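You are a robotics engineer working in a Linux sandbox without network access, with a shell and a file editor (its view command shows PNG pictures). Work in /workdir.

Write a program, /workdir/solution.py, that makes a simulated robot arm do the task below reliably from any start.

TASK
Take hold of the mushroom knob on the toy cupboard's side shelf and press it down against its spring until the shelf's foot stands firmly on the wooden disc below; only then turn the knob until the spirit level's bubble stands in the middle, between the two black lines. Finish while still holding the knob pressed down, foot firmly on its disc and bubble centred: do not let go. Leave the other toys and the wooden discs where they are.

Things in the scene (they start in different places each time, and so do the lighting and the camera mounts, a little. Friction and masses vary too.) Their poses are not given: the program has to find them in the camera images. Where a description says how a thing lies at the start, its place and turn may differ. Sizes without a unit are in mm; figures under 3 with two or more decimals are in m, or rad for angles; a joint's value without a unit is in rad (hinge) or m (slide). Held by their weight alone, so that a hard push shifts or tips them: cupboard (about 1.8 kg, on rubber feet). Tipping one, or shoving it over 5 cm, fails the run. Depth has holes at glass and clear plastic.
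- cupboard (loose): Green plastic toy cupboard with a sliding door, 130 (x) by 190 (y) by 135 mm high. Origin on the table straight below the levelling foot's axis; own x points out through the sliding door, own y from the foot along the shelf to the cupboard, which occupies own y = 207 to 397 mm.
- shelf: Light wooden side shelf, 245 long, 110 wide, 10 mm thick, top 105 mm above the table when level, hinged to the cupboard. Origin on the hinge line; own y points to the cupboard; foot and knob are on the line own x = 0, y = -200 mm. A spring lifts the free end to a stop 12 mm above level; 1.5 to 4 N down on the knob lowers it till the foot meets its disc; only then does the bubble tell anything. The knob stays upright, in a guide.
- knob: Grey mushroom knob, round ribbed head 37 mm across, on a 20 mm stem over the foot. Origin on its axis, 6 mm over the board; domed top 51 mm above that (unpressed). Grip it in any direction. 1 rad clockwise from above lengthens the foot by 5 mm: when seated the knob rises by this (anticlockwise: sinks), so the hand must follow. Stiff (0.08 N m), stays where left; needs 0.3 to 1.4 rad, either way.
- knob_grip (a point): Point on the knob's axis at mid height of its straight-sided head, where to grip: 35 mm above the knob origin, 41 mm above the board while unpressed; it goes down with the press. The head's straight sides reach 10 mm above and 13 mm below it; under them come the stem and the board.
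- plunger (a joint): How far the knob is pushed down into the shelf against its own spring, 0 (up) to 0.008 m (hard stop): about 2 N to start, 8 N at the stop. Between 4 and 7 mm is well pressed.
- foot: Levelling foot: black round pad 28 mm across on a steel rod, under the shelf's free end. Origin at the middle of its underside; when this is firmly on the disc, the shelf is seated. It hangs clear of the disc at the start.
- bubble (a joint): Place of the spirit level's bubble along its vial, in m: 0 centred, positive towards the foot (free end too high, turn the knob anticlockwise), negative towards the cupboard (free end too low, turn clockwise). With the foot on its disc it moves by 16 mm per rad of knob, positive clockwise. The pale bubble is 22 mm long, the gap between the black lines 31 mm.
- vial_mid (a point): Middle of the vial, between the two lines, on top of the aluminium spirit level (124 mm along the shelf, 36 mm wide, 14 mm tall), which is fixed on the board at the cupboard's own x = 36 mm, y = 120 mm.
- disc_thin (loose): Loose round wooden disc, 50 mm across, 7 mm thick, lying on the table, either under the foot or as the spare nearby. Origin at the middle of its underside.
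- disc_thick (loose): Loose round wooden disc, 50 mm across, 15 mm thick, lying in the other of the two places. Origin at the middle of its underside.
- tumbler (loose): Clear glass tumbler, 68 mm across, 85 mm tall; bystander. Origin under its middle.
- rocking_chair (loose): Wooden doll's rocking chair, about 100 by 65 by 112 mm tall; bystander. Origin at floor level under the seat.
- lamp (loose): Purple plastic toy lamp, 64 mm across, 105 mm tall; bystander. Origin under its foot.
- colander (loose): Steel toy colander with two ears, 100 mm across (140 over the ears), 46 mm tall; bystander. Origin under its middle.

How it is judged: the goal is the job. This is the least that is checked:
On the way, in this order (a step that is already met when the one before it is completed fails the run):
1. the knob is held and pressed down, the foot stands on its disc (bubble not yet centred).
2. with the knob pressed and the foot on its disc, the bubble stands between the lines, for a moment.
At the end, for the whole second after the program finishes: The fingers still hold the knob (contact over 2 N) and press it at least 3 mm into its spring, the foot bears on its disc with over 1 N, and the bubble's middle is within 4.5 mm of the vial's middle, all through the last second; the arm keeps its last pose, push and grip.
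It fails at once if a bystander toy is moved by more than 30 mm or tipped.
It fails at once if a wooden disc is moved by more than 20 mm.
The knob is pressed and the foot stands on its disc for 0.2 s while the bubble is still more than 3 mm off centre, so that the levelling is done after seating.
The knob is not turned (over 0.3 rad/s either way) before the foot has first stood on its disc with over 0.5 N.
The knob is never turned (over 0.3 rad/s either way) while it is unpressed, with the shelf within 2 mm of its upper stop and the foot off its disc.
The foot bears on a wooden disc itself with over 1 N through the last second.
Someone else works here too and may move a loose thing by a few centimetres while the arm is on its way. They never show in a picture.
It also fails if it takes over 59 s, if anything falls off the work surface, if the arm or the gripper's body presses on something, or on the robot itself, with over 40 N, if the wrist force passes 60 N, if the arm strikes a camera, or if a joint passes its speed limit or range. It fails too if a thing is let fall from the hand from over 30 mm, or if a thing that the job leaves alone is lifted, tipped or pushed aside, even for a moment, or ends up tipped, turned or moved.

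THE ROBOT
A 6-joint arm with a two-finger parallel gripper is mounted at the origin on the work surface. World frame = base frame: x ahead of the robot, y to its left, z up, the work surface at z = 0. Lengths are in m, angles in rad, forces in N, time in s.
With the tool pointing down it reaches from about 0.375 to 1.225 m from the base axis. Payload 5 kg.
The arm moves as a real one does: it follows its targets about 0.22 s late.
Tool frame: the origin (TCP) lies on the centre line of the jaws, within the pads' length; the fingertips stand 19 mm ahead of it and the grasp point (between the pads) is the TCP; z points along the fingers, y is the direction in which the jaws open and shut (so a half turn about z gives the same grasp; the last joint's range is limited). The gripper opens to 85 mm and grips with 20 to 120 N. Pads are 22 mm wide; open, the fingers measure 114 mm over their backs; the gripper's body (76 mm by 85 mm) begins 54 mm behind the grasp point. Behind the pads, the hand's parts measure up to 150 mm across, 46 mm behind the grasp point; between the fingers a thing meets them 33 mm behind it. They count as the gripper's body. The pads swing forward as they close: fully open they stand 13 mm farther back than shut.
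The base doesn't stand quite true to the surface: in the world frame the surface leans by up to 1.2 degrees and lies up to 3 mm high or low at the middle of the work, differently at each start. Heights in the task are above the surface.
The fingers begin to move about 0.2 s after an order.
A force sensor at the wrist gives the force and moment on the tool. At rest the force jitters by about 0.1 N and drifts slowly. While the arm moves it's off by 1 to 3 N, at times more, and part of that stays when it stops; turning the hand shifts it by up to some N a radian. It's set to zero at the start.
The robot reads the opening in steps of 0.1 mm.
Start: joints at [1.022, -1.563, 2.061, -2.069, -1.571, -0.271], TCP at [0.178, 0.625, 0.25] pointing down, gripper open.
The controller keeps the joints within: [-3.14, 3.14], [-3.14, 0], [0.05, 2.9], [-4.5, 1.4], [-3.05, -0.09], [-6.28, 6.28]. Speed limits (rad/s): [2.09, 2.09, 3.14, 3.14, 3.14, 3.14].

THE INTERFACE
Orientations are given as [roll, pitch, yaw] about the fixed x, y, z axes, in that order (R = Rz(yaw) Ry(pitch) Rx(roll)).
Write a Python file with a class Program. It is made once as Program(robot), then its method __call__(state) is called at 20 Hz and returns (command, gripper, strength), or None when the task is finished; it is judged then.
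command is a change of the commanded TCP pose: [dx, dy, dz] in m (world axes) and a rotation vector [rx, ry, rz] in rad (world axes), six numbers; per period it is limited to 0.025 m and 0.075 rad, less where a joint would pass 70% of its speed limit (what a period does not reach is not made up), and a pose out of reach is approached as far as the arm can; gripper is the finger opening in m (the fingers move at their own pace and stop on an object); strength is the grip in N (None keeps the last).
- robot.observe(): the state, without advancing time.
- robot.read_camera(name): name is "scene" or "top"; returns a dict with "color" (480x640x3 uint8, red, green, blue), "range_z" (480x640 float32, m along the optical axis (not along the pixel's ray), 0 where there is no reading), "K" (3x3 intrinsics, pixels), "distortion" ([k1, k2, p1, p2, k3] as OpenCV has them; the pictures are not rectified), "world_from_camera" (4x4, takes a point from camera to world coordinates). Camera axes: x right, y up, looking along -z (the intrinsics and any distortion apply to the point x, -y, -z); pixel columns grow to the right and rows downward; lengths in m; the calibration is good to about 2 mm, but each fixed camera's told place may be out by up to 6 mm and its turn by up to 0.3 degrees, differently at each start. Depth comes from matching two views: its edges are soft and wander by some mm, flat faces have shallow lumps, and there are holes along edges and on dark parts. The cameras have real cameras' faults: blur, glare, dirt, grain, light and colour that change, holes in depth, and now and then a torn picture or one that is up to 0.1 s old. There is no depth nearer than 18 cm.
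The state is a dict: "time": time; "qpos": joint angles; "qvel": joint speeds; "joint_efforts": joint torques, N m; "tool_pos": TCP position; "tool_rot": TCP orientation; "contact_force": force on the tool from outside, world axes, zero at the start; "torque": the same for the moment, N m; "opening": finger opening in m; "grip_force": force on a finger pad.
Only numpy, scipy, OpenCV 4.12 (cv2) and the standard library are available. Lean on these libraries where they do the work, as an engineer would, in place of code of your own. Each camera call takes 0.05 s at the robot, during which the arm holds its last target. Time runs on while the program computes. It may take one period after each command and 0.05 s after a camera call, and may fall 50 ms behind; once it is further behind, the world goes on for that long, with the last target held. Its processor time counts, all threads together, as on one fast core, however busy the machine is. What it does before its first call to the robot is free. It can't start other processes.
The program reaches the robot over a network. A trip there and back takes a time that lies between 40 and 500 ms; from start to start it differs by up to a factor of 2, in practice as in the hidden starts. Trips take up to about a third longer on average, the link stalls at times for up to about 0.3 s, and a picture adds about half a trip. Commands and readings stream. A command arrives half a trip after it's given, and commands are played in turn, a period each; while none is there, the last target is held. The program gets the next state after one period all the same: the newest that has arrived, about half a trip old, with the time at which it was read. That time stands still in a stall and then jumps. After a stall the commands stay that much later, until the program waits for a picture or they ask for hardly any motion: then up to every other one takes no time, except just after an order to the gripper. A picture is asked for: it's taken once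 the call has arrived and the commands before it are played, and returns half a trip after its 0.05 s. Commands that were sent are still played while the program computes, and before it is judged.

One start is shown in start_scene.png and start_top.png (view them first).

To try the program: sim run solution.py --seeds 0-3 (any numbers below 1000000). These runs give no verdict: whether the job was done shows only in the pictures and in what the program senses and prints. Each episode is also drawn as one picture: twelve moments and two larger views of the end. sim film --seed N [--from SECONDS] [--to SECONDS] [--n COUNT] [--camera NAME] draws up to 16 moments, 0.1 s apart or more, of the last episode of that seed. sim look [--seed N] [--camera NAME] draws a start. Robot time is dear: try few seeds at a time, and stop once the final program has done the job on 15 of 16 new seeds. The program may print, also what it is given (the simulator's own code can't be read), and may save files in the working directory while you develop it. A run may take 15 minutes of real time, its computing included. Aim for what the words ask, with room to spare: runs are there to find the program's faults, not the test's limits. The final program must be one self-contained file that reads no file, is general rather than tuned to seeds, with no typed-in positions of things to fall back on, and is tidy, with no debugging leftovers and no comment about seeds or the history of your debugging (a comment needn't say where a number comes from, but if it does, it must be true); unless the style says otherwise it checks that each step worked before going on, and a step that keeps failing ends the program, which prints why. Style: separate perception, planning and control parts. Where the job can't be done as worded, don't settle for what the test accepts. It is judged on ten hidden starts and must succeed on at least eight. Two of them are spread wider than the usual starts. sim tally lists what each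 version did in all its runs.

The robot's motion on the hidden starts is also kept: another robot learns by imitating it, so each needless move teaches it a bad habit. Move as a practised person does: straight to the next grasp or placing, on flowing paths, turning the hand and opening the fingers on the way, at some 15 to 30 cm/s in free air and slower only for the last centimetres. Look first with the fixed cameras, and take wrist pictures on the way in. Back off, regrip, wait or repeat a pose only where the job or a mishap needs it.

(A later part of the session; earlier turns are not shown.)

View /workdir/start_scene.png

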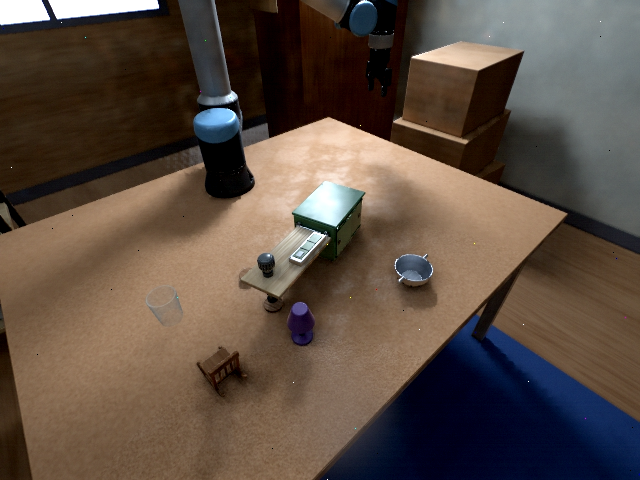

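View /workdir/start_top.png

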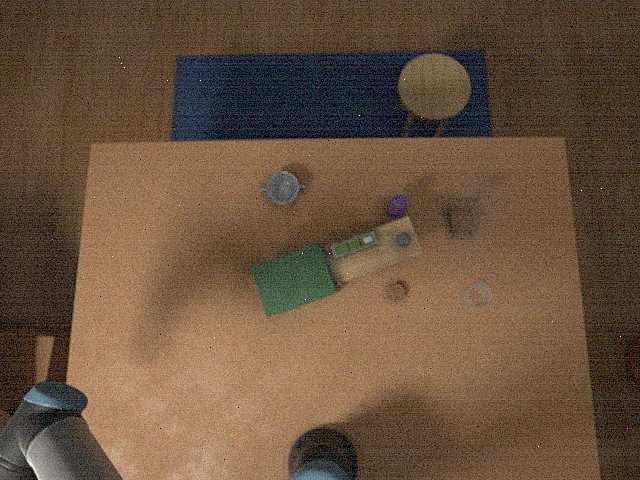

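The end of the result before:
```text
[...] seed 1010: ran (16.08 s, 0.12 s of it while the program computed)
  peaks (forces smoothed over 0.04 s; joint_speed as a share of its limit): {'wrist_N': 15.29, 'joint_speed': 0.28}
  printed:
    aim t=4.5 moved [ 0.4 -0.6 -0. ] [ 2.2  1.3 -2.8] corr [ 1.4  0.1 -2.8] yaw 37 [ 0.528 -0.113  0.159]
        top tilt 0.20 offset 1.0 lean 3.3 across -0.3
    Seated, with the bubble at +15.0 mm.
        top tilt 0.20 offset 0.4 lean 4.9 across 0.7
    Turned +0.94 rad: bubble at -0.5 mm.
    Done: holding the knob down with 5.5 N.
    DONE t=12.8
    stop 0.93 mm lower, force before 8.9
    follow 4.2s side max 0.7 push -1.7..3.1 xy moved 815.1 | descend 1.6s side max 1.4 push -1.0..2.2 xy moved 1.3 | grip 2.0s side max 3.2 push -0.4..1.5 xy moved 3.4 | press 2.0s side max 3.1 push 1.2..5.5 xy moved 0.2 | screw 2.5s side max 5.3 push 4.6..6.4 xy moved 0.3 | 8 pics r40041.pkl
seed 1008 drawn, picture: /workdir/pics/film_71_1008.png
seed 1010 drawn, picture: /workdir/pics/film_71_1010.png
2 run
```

```bash
cd /workdir && diff dev/v_upright.py solution.py | grep '^>' | cut -c3- | awk 'length>118' ; sed -n '/^class Program/,$p' solution.py; sim run solution.py --seeds 2000-2007 2>&1 | grep -v drawn
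```

```text
class Program:
    def __init__(self, robot):
        self.robot = robot
        self.arm = None
        self.eyes = {}
        self.steps = self.run()

    def __call__(self, state):
        if self.arm is None:
            self.arm = Arm(state)
        self.arm.update(state)
        try:
            return next(self.steps, None)
        except Failure as failure:
            print(f"Stopped: {failure}.")
            return None

    def look(self, cameras, interpret):
        """Try the cameras in turn until a picture can be interpreted."""
        for camera in cameras:
            view = View(self.robot.read_camera(camera))
            self.eyes[camera] = view.eye
            self.arm.update(self.robot.observe())
            try:
                return interpret(view, camera)
            except Failure as failure:
                reason = failure
        raise reason

    def run(self):
        arm = self.arm
        self.survey()
        yield from self.take_knob()
        for regrips in range(3):
            position, rotation, released = arm.target, arm.target_rotation, arm.height(1)
            yield from arm.press(PRESS_FORCE, LEAN_FORCE * self.cupboard.along, max_travel=0.032)
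            if (yield from self.level(released, turned_before=regrips > 0)):
                yield from self.hold(released)
                return
            if regrips < 2:
                print("Taking a new grip to get a view of the bubble.")
                self.cameras = ["top", "scene"]
                yield from arm.let_up(position, self.viewing_rotation(rotation, (1 + regrips / 2) * WRIST_CLEARANCE))
                yield from arm.grip()
        raise Failure("neither camera shows the bubble")

    def survey(self):
        """Find the cupboard with both cameras; their mean evens out the errors of their mounts."""
        try:
            from_top = self.look(["top"] * 3, lambda view, _: locate(view))
        except Failure as failure:
            print(f"Going by the scene camera alone: {failure}.")
            from_top = None
        self.cupboard = self.look(["scene"] * 4, lambda view, _: locate(view, from_top))
        if from_top is None or np.linalg.norm(from_top.grip - self.cupboard.grip) > 0.028:
            from_top = self.cupboard
        self.top_table, self.top_shift = from_top.table, from_top.xy - self.cupboard.xy
        self.arm.up = unit(from_top.up + self.cupboard.up)
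        self.correction = (from_top.grip - self.cupboard.grip) / 2

    def aim(self, view, _):
        """Update the cupboard's pose from a picture with the hand over the knob.

        Returns the grip point, or None if the knob has been moved: it may then be behind a
        finger, so its outline is not trusted until the hand has followed.
        """
        arm = self.arm
        rough = fit_cupboard(view, self.cupboard)
        if np.linalg.norm(rough.xy - self.cupboard.xy) > DEPTH_TOLERANCE:
            self.cupboard = rough
            return None
        self.cupboard = fit_knob(view, rough)
        self.cameras = ["scene", "top"] if will_show_bubble(view, self.cupboard) else ["top", "scene"]
        grip = self.cupboard.grip + self.correction
        offset = hand_offset(view, arm.position, arm.rotation, arm.state["opening"])
        if offset is None:
            return grip
        across = arm.rotation.as_matrix()[:, 0]
        return grip - across * (offset + self.correction @ across)

    def viewing_rotation(self, current, clearance=WRIST_CLEARANCE):
        """The hand's orientation on the knob that leaves the vial in view of the preferred camera."""
        scene, top = self.eyes["scene"], self.eyes["top"]
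        tilt = viewing_tilt(self.cupboard, scene, top, clearance) if self.cameras[0] == "top" else 0.0
        return grasp_rotation(self.arm.up, scene - self.cupboard.grip, current, tilt)

    def approach(self):
        """Go over the knob and look again, following it if it has been moved. Returns the grip point."""
        arm = self.arm
        for _ in range(5):
            rotation = grasp_rotation(arm.up, self.eyes["scene"] - self.cupboard.grip, arm.target_rotation)
            hover = self.cupboard.grip + self.correction + HOVER * arm.up
            distance = np.linalg.norm(hover - arm.target)
            if distance > 0.15:
                path = flight_path(arm.target, hover, arm.up)
            else:
                path = bezier([arm.target, hover], ease(0.4 + distance / 0.15))
            yield from arm.follow(np.r_[path, [hover] * 2], rotation, APPROACH_OPENING)
            grip = self.look(["scene"] * 5, self.aim)
            if grip is not None:
                return grip
        raise Failure("the knob is never where it was last seen")

    def take_knob(self, tries=3):
        arm = self.arm
        for left in reversed(range(tries)):
            grip = yield from self.approach()
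            try:
                yield from arm.descend(grip, self.viewing_rotation(arm.target_rotation))
                yield from arm.grip()
                return
            except Failure as failure:
                print(f"Missed the knob: {failure}.")
                arm.opening = APPROACH_OPENING
                path = bezier([arm.target, grip + HOVER * arm.up], np.r_[np.zeros(6), ease(0.8)])
                yield from arm.follow(path, arm.target_rotation, APPROACH_OPENING)
                if not left:
                    raise

    def read_bubble(self, lift):
        poses = {"scene": self.cupboard,
                 "top": Cupboard(self.top_table, self.cupboard.xy + self.top_shift, self.cupboard.yaw)}
        return self.look(self.cameras * 2, lambda view, camera: find_bubble(view, poses[camera], lift))

    def level(self, released, turned_before):
        """Turn the pressed knob until the bubble is centred. Returns False if it is out of view."""
        arm = self.arm
        lift = SHELF_LIFT + PRESS_DEPTH - (released - arm.height())
        try:
            bubble, _ = self.read_bubble(lift)
        except Failure as failure:
            print(f"Seated, but {failure}.")
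            return False
        print(f"Seated, with the bubble at {1000 * bubble:+.1f} mm.")
        if turned_before and abs(bubble) < BUBBLE_TOLERANCE:
            return True
        for _ in range(6):
            angle = centring_turn(bubble)
            yield from arm.screw(angle)
            lift -= SCREW_PITCH * angle
            try:
                bubble, covered = self.read_bubble(lift)
            except Failure:
                print(f"Turned {angle:+.2f} rad: bubble out of view.")
                return abs(angle) < BLIND_TURN
            print(f"Turned {angle:+.2f} rad: bubble at {1000 * bubble:+.1f} mm.")
            if covered:
                bubble /= 2         # such a reading is no surer than the turn, which aimed at zero
            if abs(bubble) < BUBBLE_TOLERANCE:
                return True
        raise Failure("the bubble does not come to the middle")

    def hold(self, released):
        """Check the press: with the shelf level, the hand's travel gives its depth without the force sensor."""
        arm = self.arm
        depth = released - arm.height() - SHELF_LIFT
        if depth < MIN_PRESS_DEPTH:
            yield from arm.screw(0.0, deepen=min(PRESS_DEPTH - depth, 0.002))
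        if not arm.holds_knob() or arm.push(5) < PRESS_FORCE - 1.5:
            raise Failure("the knob is no longer held firmly down")
        print(f"Done: holding the knob down with {arm.push(5):.1f} N.")
seed 2000: ran (13.32 s, 0.28 s of it while the program computed)
  peaks (forces smoothed over 0.04 s; joint_speed as a share of its limit): {'wrist_N': 7.41, 'joint_speed': 0.22}
  printed:
    Seated, with the bubble at +7.6 mm.
    Turned +0.47 rad: bubble at +0.1 mm.
    Done: holding the knob down with 5.0 N.
seed 2001: ran (21.86 s, 0.12 s of it while the program computed)
  peaks (forces smoothed over 0.04 s; joint_speed as a share of its limit): {'wrist_N': 7.56, 'joint_speed': 0.25}
  printed:
    Seated, with the bubble at +8.7 mm.
    Turned +0.54 rad: bubble out of view.
    Taking a new grip to get a view of the bubble.
    Seated, with the bubble at +0.2 mm.
    Done: holding the knob down with 5.4 N.
seed 2002: ran (14.4 s)
  peaks (forces smoothed over 0.04 s; joint_speed as a share of its limit): {'wrist_N': 7.26, 'joint_speed': 0.28}
  printed:
    Seated, with the bubble at -9.7 mm.
    Turned -0.61 rad: bubble at -0.2 mm.
    Done: holding the knob down with 5.7 N.
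seed 2003: ran (14.73 s)
  peaks (forces smoothed over 0.04 s; joint_speed as a share of its limit): {'wrist_N': 6.93, 'joint_speed': 0.31}
  printed:
    Seated, with the bubble at -12.7 mm.
    Turned -0.79 rad: bubble at -0.2 mm.
    Done: holding the knob down with 5.4 N.
seed 2004: ran (15.17 s)
  peaks (forces smoothed over 0.04 s; joint_speed as a share of its limit): {'wrist_N': 7.18, 'joint_speed': 0.27}
  printed:
    Seated, with the bubble at -11.6 mm.
    Turned -0.73 rad: bubble at -0.6 mm.
    Done: holding the knob down with 5.1 N.
seed 2005: ran (13.86 s)
  peaks (forces smoothed over 0.04 s; joint_speed as a share of its limit): {'wrist_N': 7.5, 'joint_speed': 0.24}
  printed:
    Seated, with the bubble at +15.4 mm.
    Turned +0.97 rad: bubble at +0.9 mm.
    Done: holding the knob down with 5.4 N.
seed 2006: ran (15.6 s)
  peaks (forces smoothed over 0.04 s; joint_speed as a share of its limit): {'wrist_N': 6.99, 'joint_speed': 0.25}
  printed:
    Seated, with the bubble at -14.6 mm.
    Turned -0.91 rad: bubble at -0.1 mm.
    Done: holding the knob down with 5.4 N.
seed 2007: ran (12.97 s)
  peaks (forces smoothed over 0.04 s; joint_speed as a share of its limit): {'wrist_N': 7.12, 'joint_speed': 0.28}
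  printed:
    Seated, with the bubble at +12.7 mm.
    Turned +0.79 rad: bubble at +0.7 mm.
    Done: holding the knob down with 5.6 N.
8 run
```

```bash
cd /workdir && sim run solution.py --seeds 2008-2015 2>&1; ls -t pics | grep -E '_200[0-7]' | head -8
```

```text
seed 2008: ran (15.4 s)
  peaks (forces smoothed over 0.04 s; joint_speed as a share of its limit): {'wrist_N': 7.26, 'joint_speed': 0.24}
  printed:
    Seated, with the bubble at -10.4 mm.
    Turned -0.65 rad: bubble at -0.4 mm.
    Done: holding the knob down with 5.1 N.
seed 2009: ran (14.4 s, 0.32 s of it while the program computed)
  peaks (forces smoothed over 0.04 s; joint_speed as a share of its limit): {'wrist_N': 7.04, 'joint_speed': 0.28}
  printed:
    Seated, with the bubble at -8.9 mm.
    Turned -0.55 rad: bubble at -0.4 mm.
    Done: holding the knob down with 5.3 N.
seed 2010: ran (12.62 s, 0.06 s of it while the program computed)
  peaks (forces smoothed over 0.04 s; joint_speed as a share of its limit): {'wrist_N': 7.14, 'joint_speed': 0.28}
  printed:
    Seated, with the bubble at +9.1 mm.
    Turned +0.57 rad: bubble at +0.6 mm.
    Done: holding the knob down with 5.3 N.
seed 2011: ran (14.11 s)
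  peaks (forces smoothed over 0.04 s; joint_speed as a share of its limit): {'wrist_N': 7.28, 'joint_speed': 0.26}
  printed:
    Seated, with the bubble at +14.0 mm.
    Turned +0.88 rad: bubble at -0.5 mm.
    Done: holding the knob down with 5.5 N.
seed 2012: ran (14.29 s, 0.08 s of it while the program computed)
  peaks (forces smoothed over 0.04 s; joint_speed as a share of its limit): {'wrist_N': 7.09, 'joint_speed': 0.27}
  printed:
    Seated, with the bubble at +9.6 mm.
    Turned +0.60 rad: bubble at +0.1 mm.
    Done: holding the knob down with 5.4 N.
seed 2013: ran (15.75 s)
  peaks (forces smoothed over 0.04 s; joint_speed as a share of its limit): {'wrist_N': 6.9, 'joint_speed': 0.25}
  printed:
    Seated, with the bubble at -11.4 mm.
    Turned -0.72 rad: bubble at +0.1 mm.
    Done: holding the knob down with 5.4 N.
seed 2014: ran (15.85 s)
  peaks (forces smoothed over 0.04 s; joint_speed as a share of its limit): {'wrist_N': 6.61, 'joint_speed': 0.25}
  printed:
    Seated, with the bubble at -17.8 mm.
    Turned -1.11 rad: bubble at +0.2 mm.
    Done: holding the knob down with 5.4 N.
seed 2015: ran (13.43 s)
  peaks (forces smoothed over 0.04 s; joint_speed as a share of its limit): {'wrist_N': 7.78, 'joint_speed': 0.27}
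  printed:
    Seated, with the bubble at +9.4 mm.
    Turned +0.59 rad: bubble at +0.4 mm.
    Done: holding the knob down with 5.3 N.
seed 2008 drawn, picture: /workdir/pics/film_87_2008.png
seed 2009 drawn, picture: /workdir/pics/film_87_2009.png
seed 2010 drawn, picture: /workdir/pics/film_87_2010.png
seed 2011 drawn, picture: /workdir/pics/film_87_2011.png
seed 2012 drawn, picture: /workdir/pics/film_87_2012.png
seed 2013 drawn, picture: /workdir/pics/film_87_2013.png
seed 2014 drawn, picture: /workdir/pics/film_87_2014.png
seed 2015 drawn, picture: /workdir/pics/film_87_2015.png
8 run
film_79_2007.png
film_79_2006.png
film_79_2005.png
film_79_2004.png
film_79_2003.png
film_79_2002.png
film_79_2001.png
film_79_2000.png
```

```bash
cd /workdir && python3 - <<'E'
import cv2,glob,numpy as np
T=[]
for s in range(2000,2016):
    im=cv2.imread(sorted(glob.glob('pics/film_*_%d.png'%s))[-1])
    sc=im[675:,600:]; hsv=cv2.cvtColor(sc,cv2.COLOR_BGR2HSV)
    m=((hsv[...,0]>35)&(hsv[...,0]<80)&(hsv[...,1]>50)).astype(np.uint8); m[:100]=0
    n,l,st,c=cv2.connectedComponentsWithStats(m); x,y=c[1+st[1:,4].argmax()].astype(int)
    x=np.clip(x-85,0,470);y=np.clip(y-25,0,330)
    t=cv2.resize(sc[y:y+120,x:x+130],None,fx=3.4,fy=3.4,interpolation=cv2.INTER_CUBIC); cv2.putText(t,str(s),(5,22),0,.7,(0,255,255),2); T.append(t)
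cv2.imwrite('dev/v.png',np.vstack([np.hstack(T[i:i+4]) for i in range(0,16,4)]))
E
sim tally | tail -12
```

View /workdir/dev/v.png

View /workdir/pics/film_79_2001.png

```text
version 12, dev/w.py: 7 runs, on seeds 35,50-55; peak wrist force 7 N, highest fall 0 mm, largest shift of a thing to be left alone 0 mm
version 13, dev/w.py: 3 runs, on seeds 41,50,53; peak wrist force 7 N, highest fall 0 mm, largest shift of a thing to be left alone 0 mm
version 14, dev/w.py: 3 runs, on seeds 16,41,53; peak wrist force 6 N, highest fall 0 mm, largest shift of a thing to be left alone 0 mm
version 15, dev/w.py: 2 runs, on seeds 34,51; peak wrist force 12 N, highest fall 0 mm, largest shift of a thing to be left alone 0 mm
version 16, dev/w.py: 5 runs, on seeds 34-35,50-51,54; peak wrist force 13 N, highest fall 0 mm, largest shift of a thing to be left alone 0 mm
version 17, solution.py: 16 runs, on seeds 1000-1015; peak wrist force 8 N, highest fall 0 mm, largest shift of a thing to be left alone 0 mm
version 18, dev/w.py: 2 runs, on seeds 1003-1004; peak wrist force 15 N, highest fall 0 mm, largest shift of a thing to be left alone 0 mm
version 19, dev/w.py: 2 runs, on seeds 1011,1014; peak wrist force 7 N, highest fall 0 mm, largest shift of a thing to be left alone 0 mm
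version 20, dev/w.py: 2 runs, on seeds 1011,1014; peak wrist force 14 N, highest fall 0 mm, largest shift of a thing to be left alone 0 mm
version 21, dev/w.py: 1 runs, on seeds 1011; peak wrist force 7 N, highest fall 0 mm, largest shift of a thing to be left alone 0 mm
version 22, dev/w2.py: 2 runs, on seeds 1008,1010; peak wrist force 16 N, highest fall 0 mm, largest shift of a thing to be left alone 0 mm
version 23, solution.py as it stands: 16 runs, on seeds 2000-2015; peak wrist force 8 N, highest fall 0 mm, largest shift of a thing to be left alone 0 mm
```

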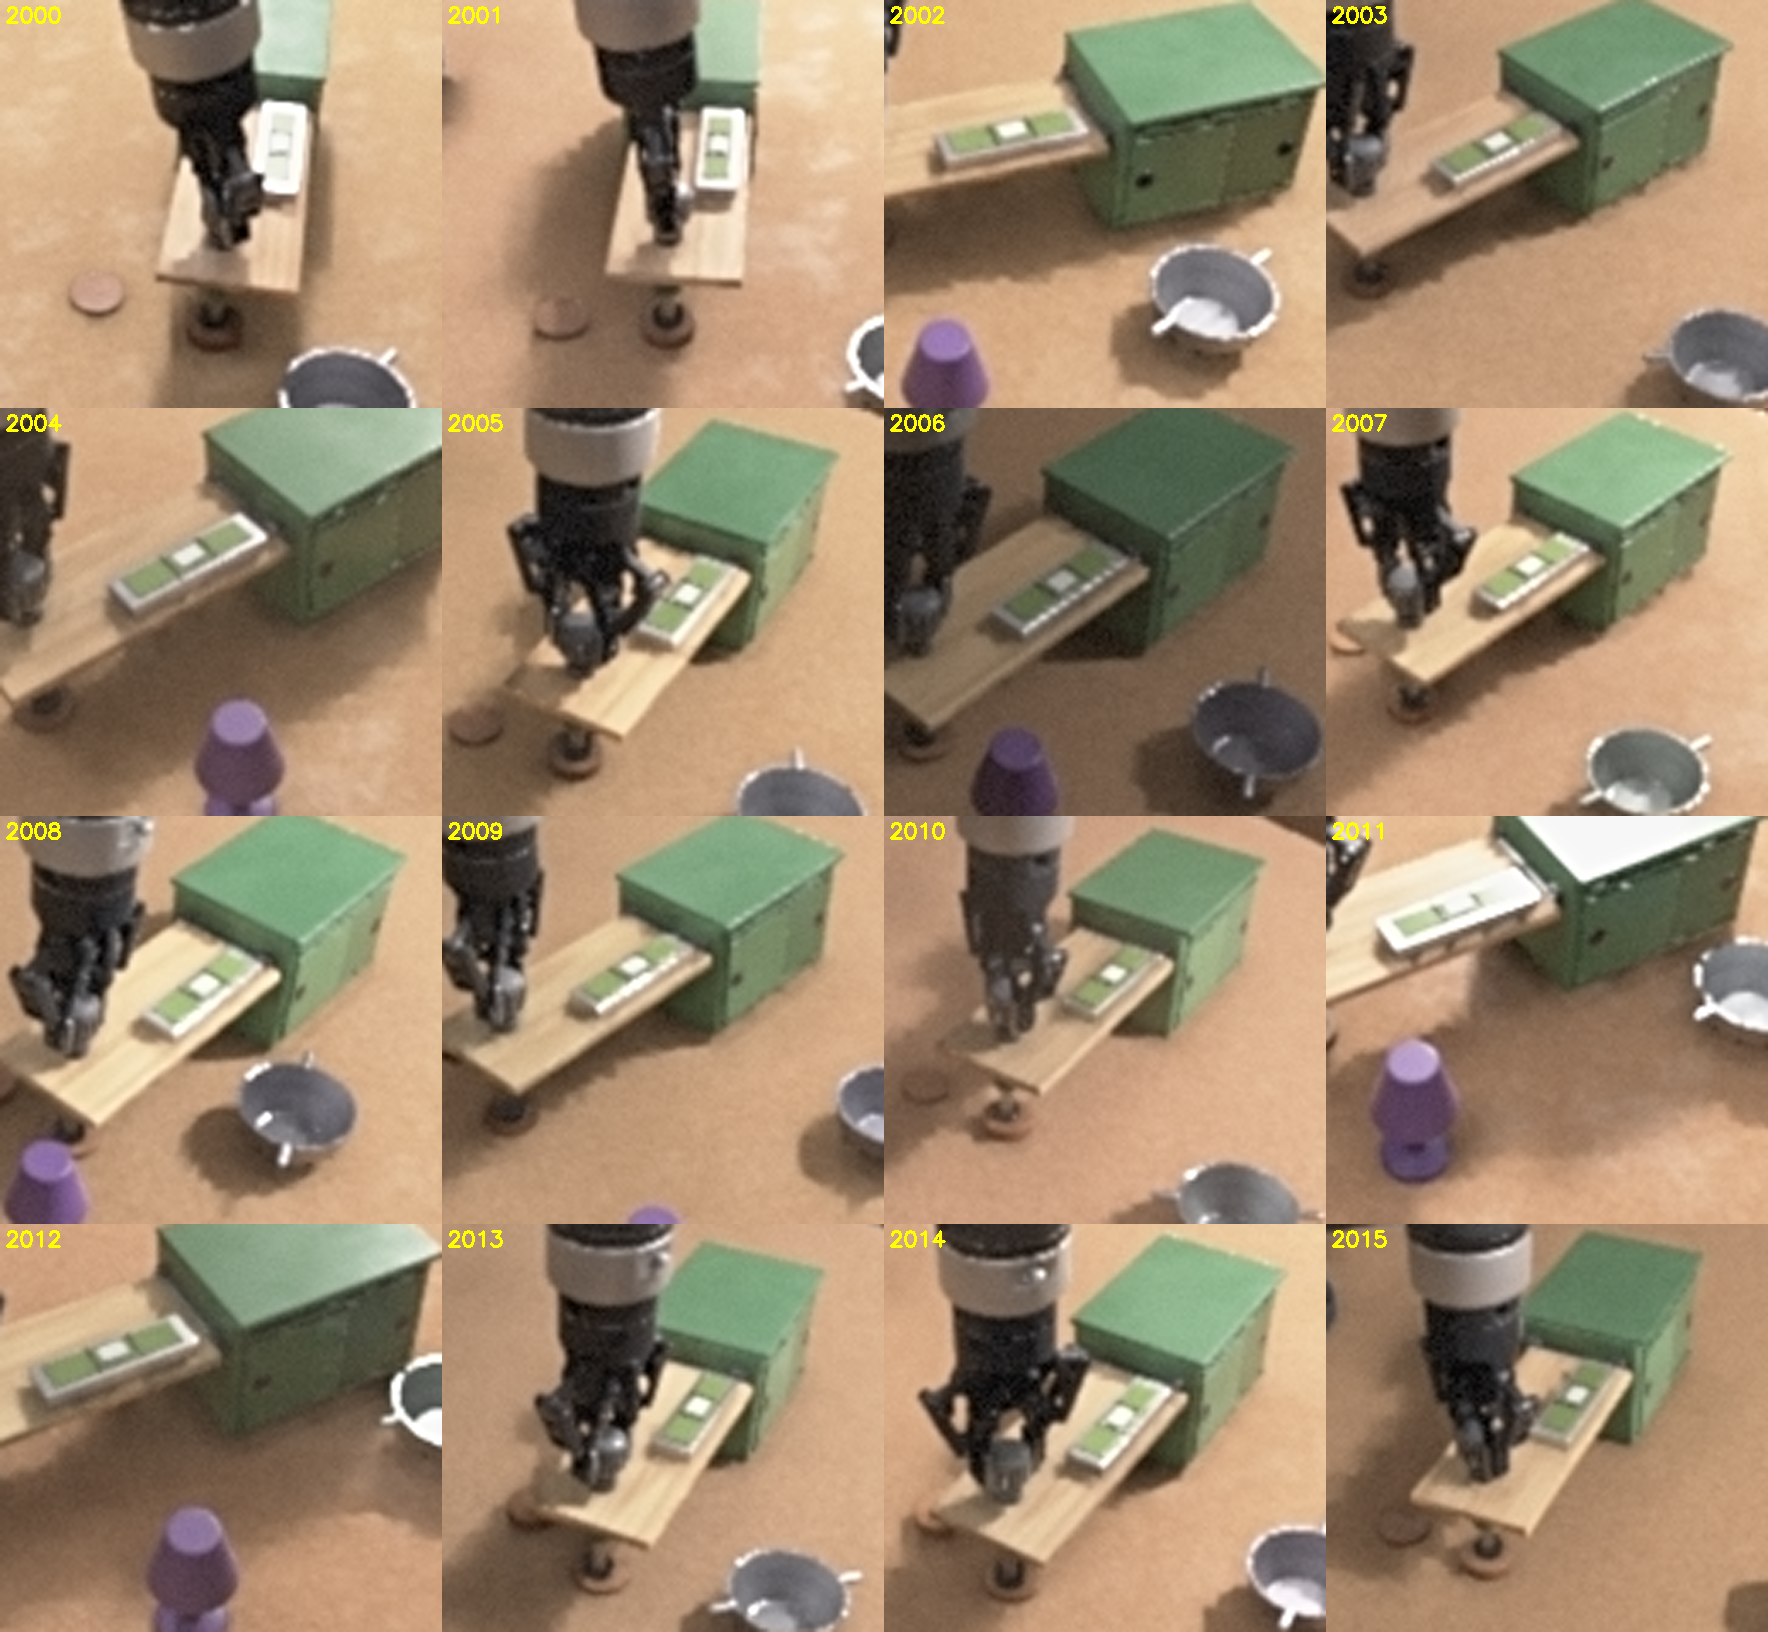

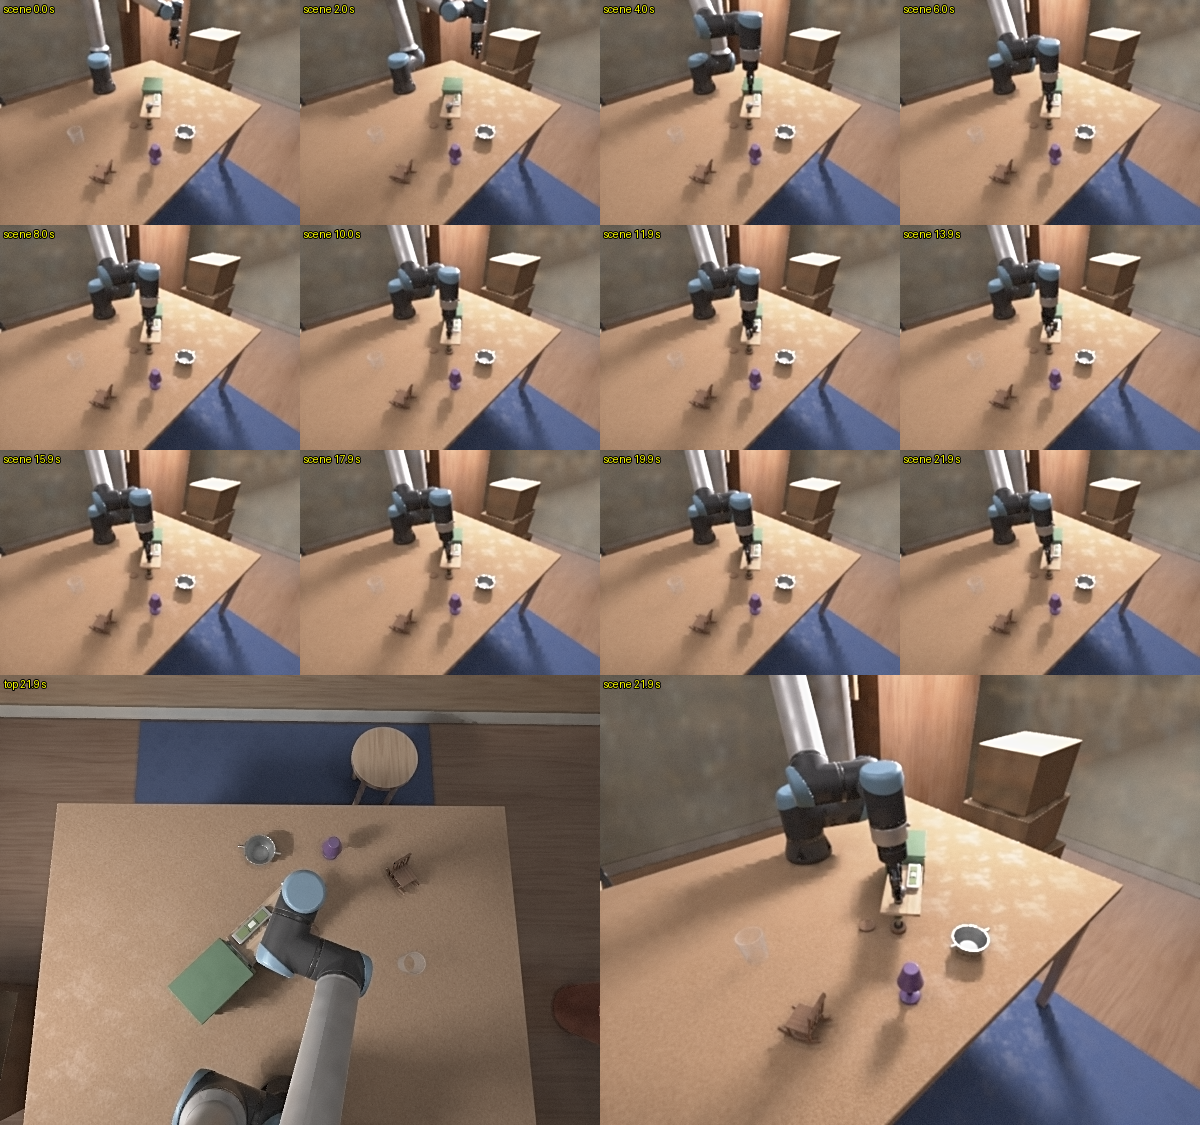

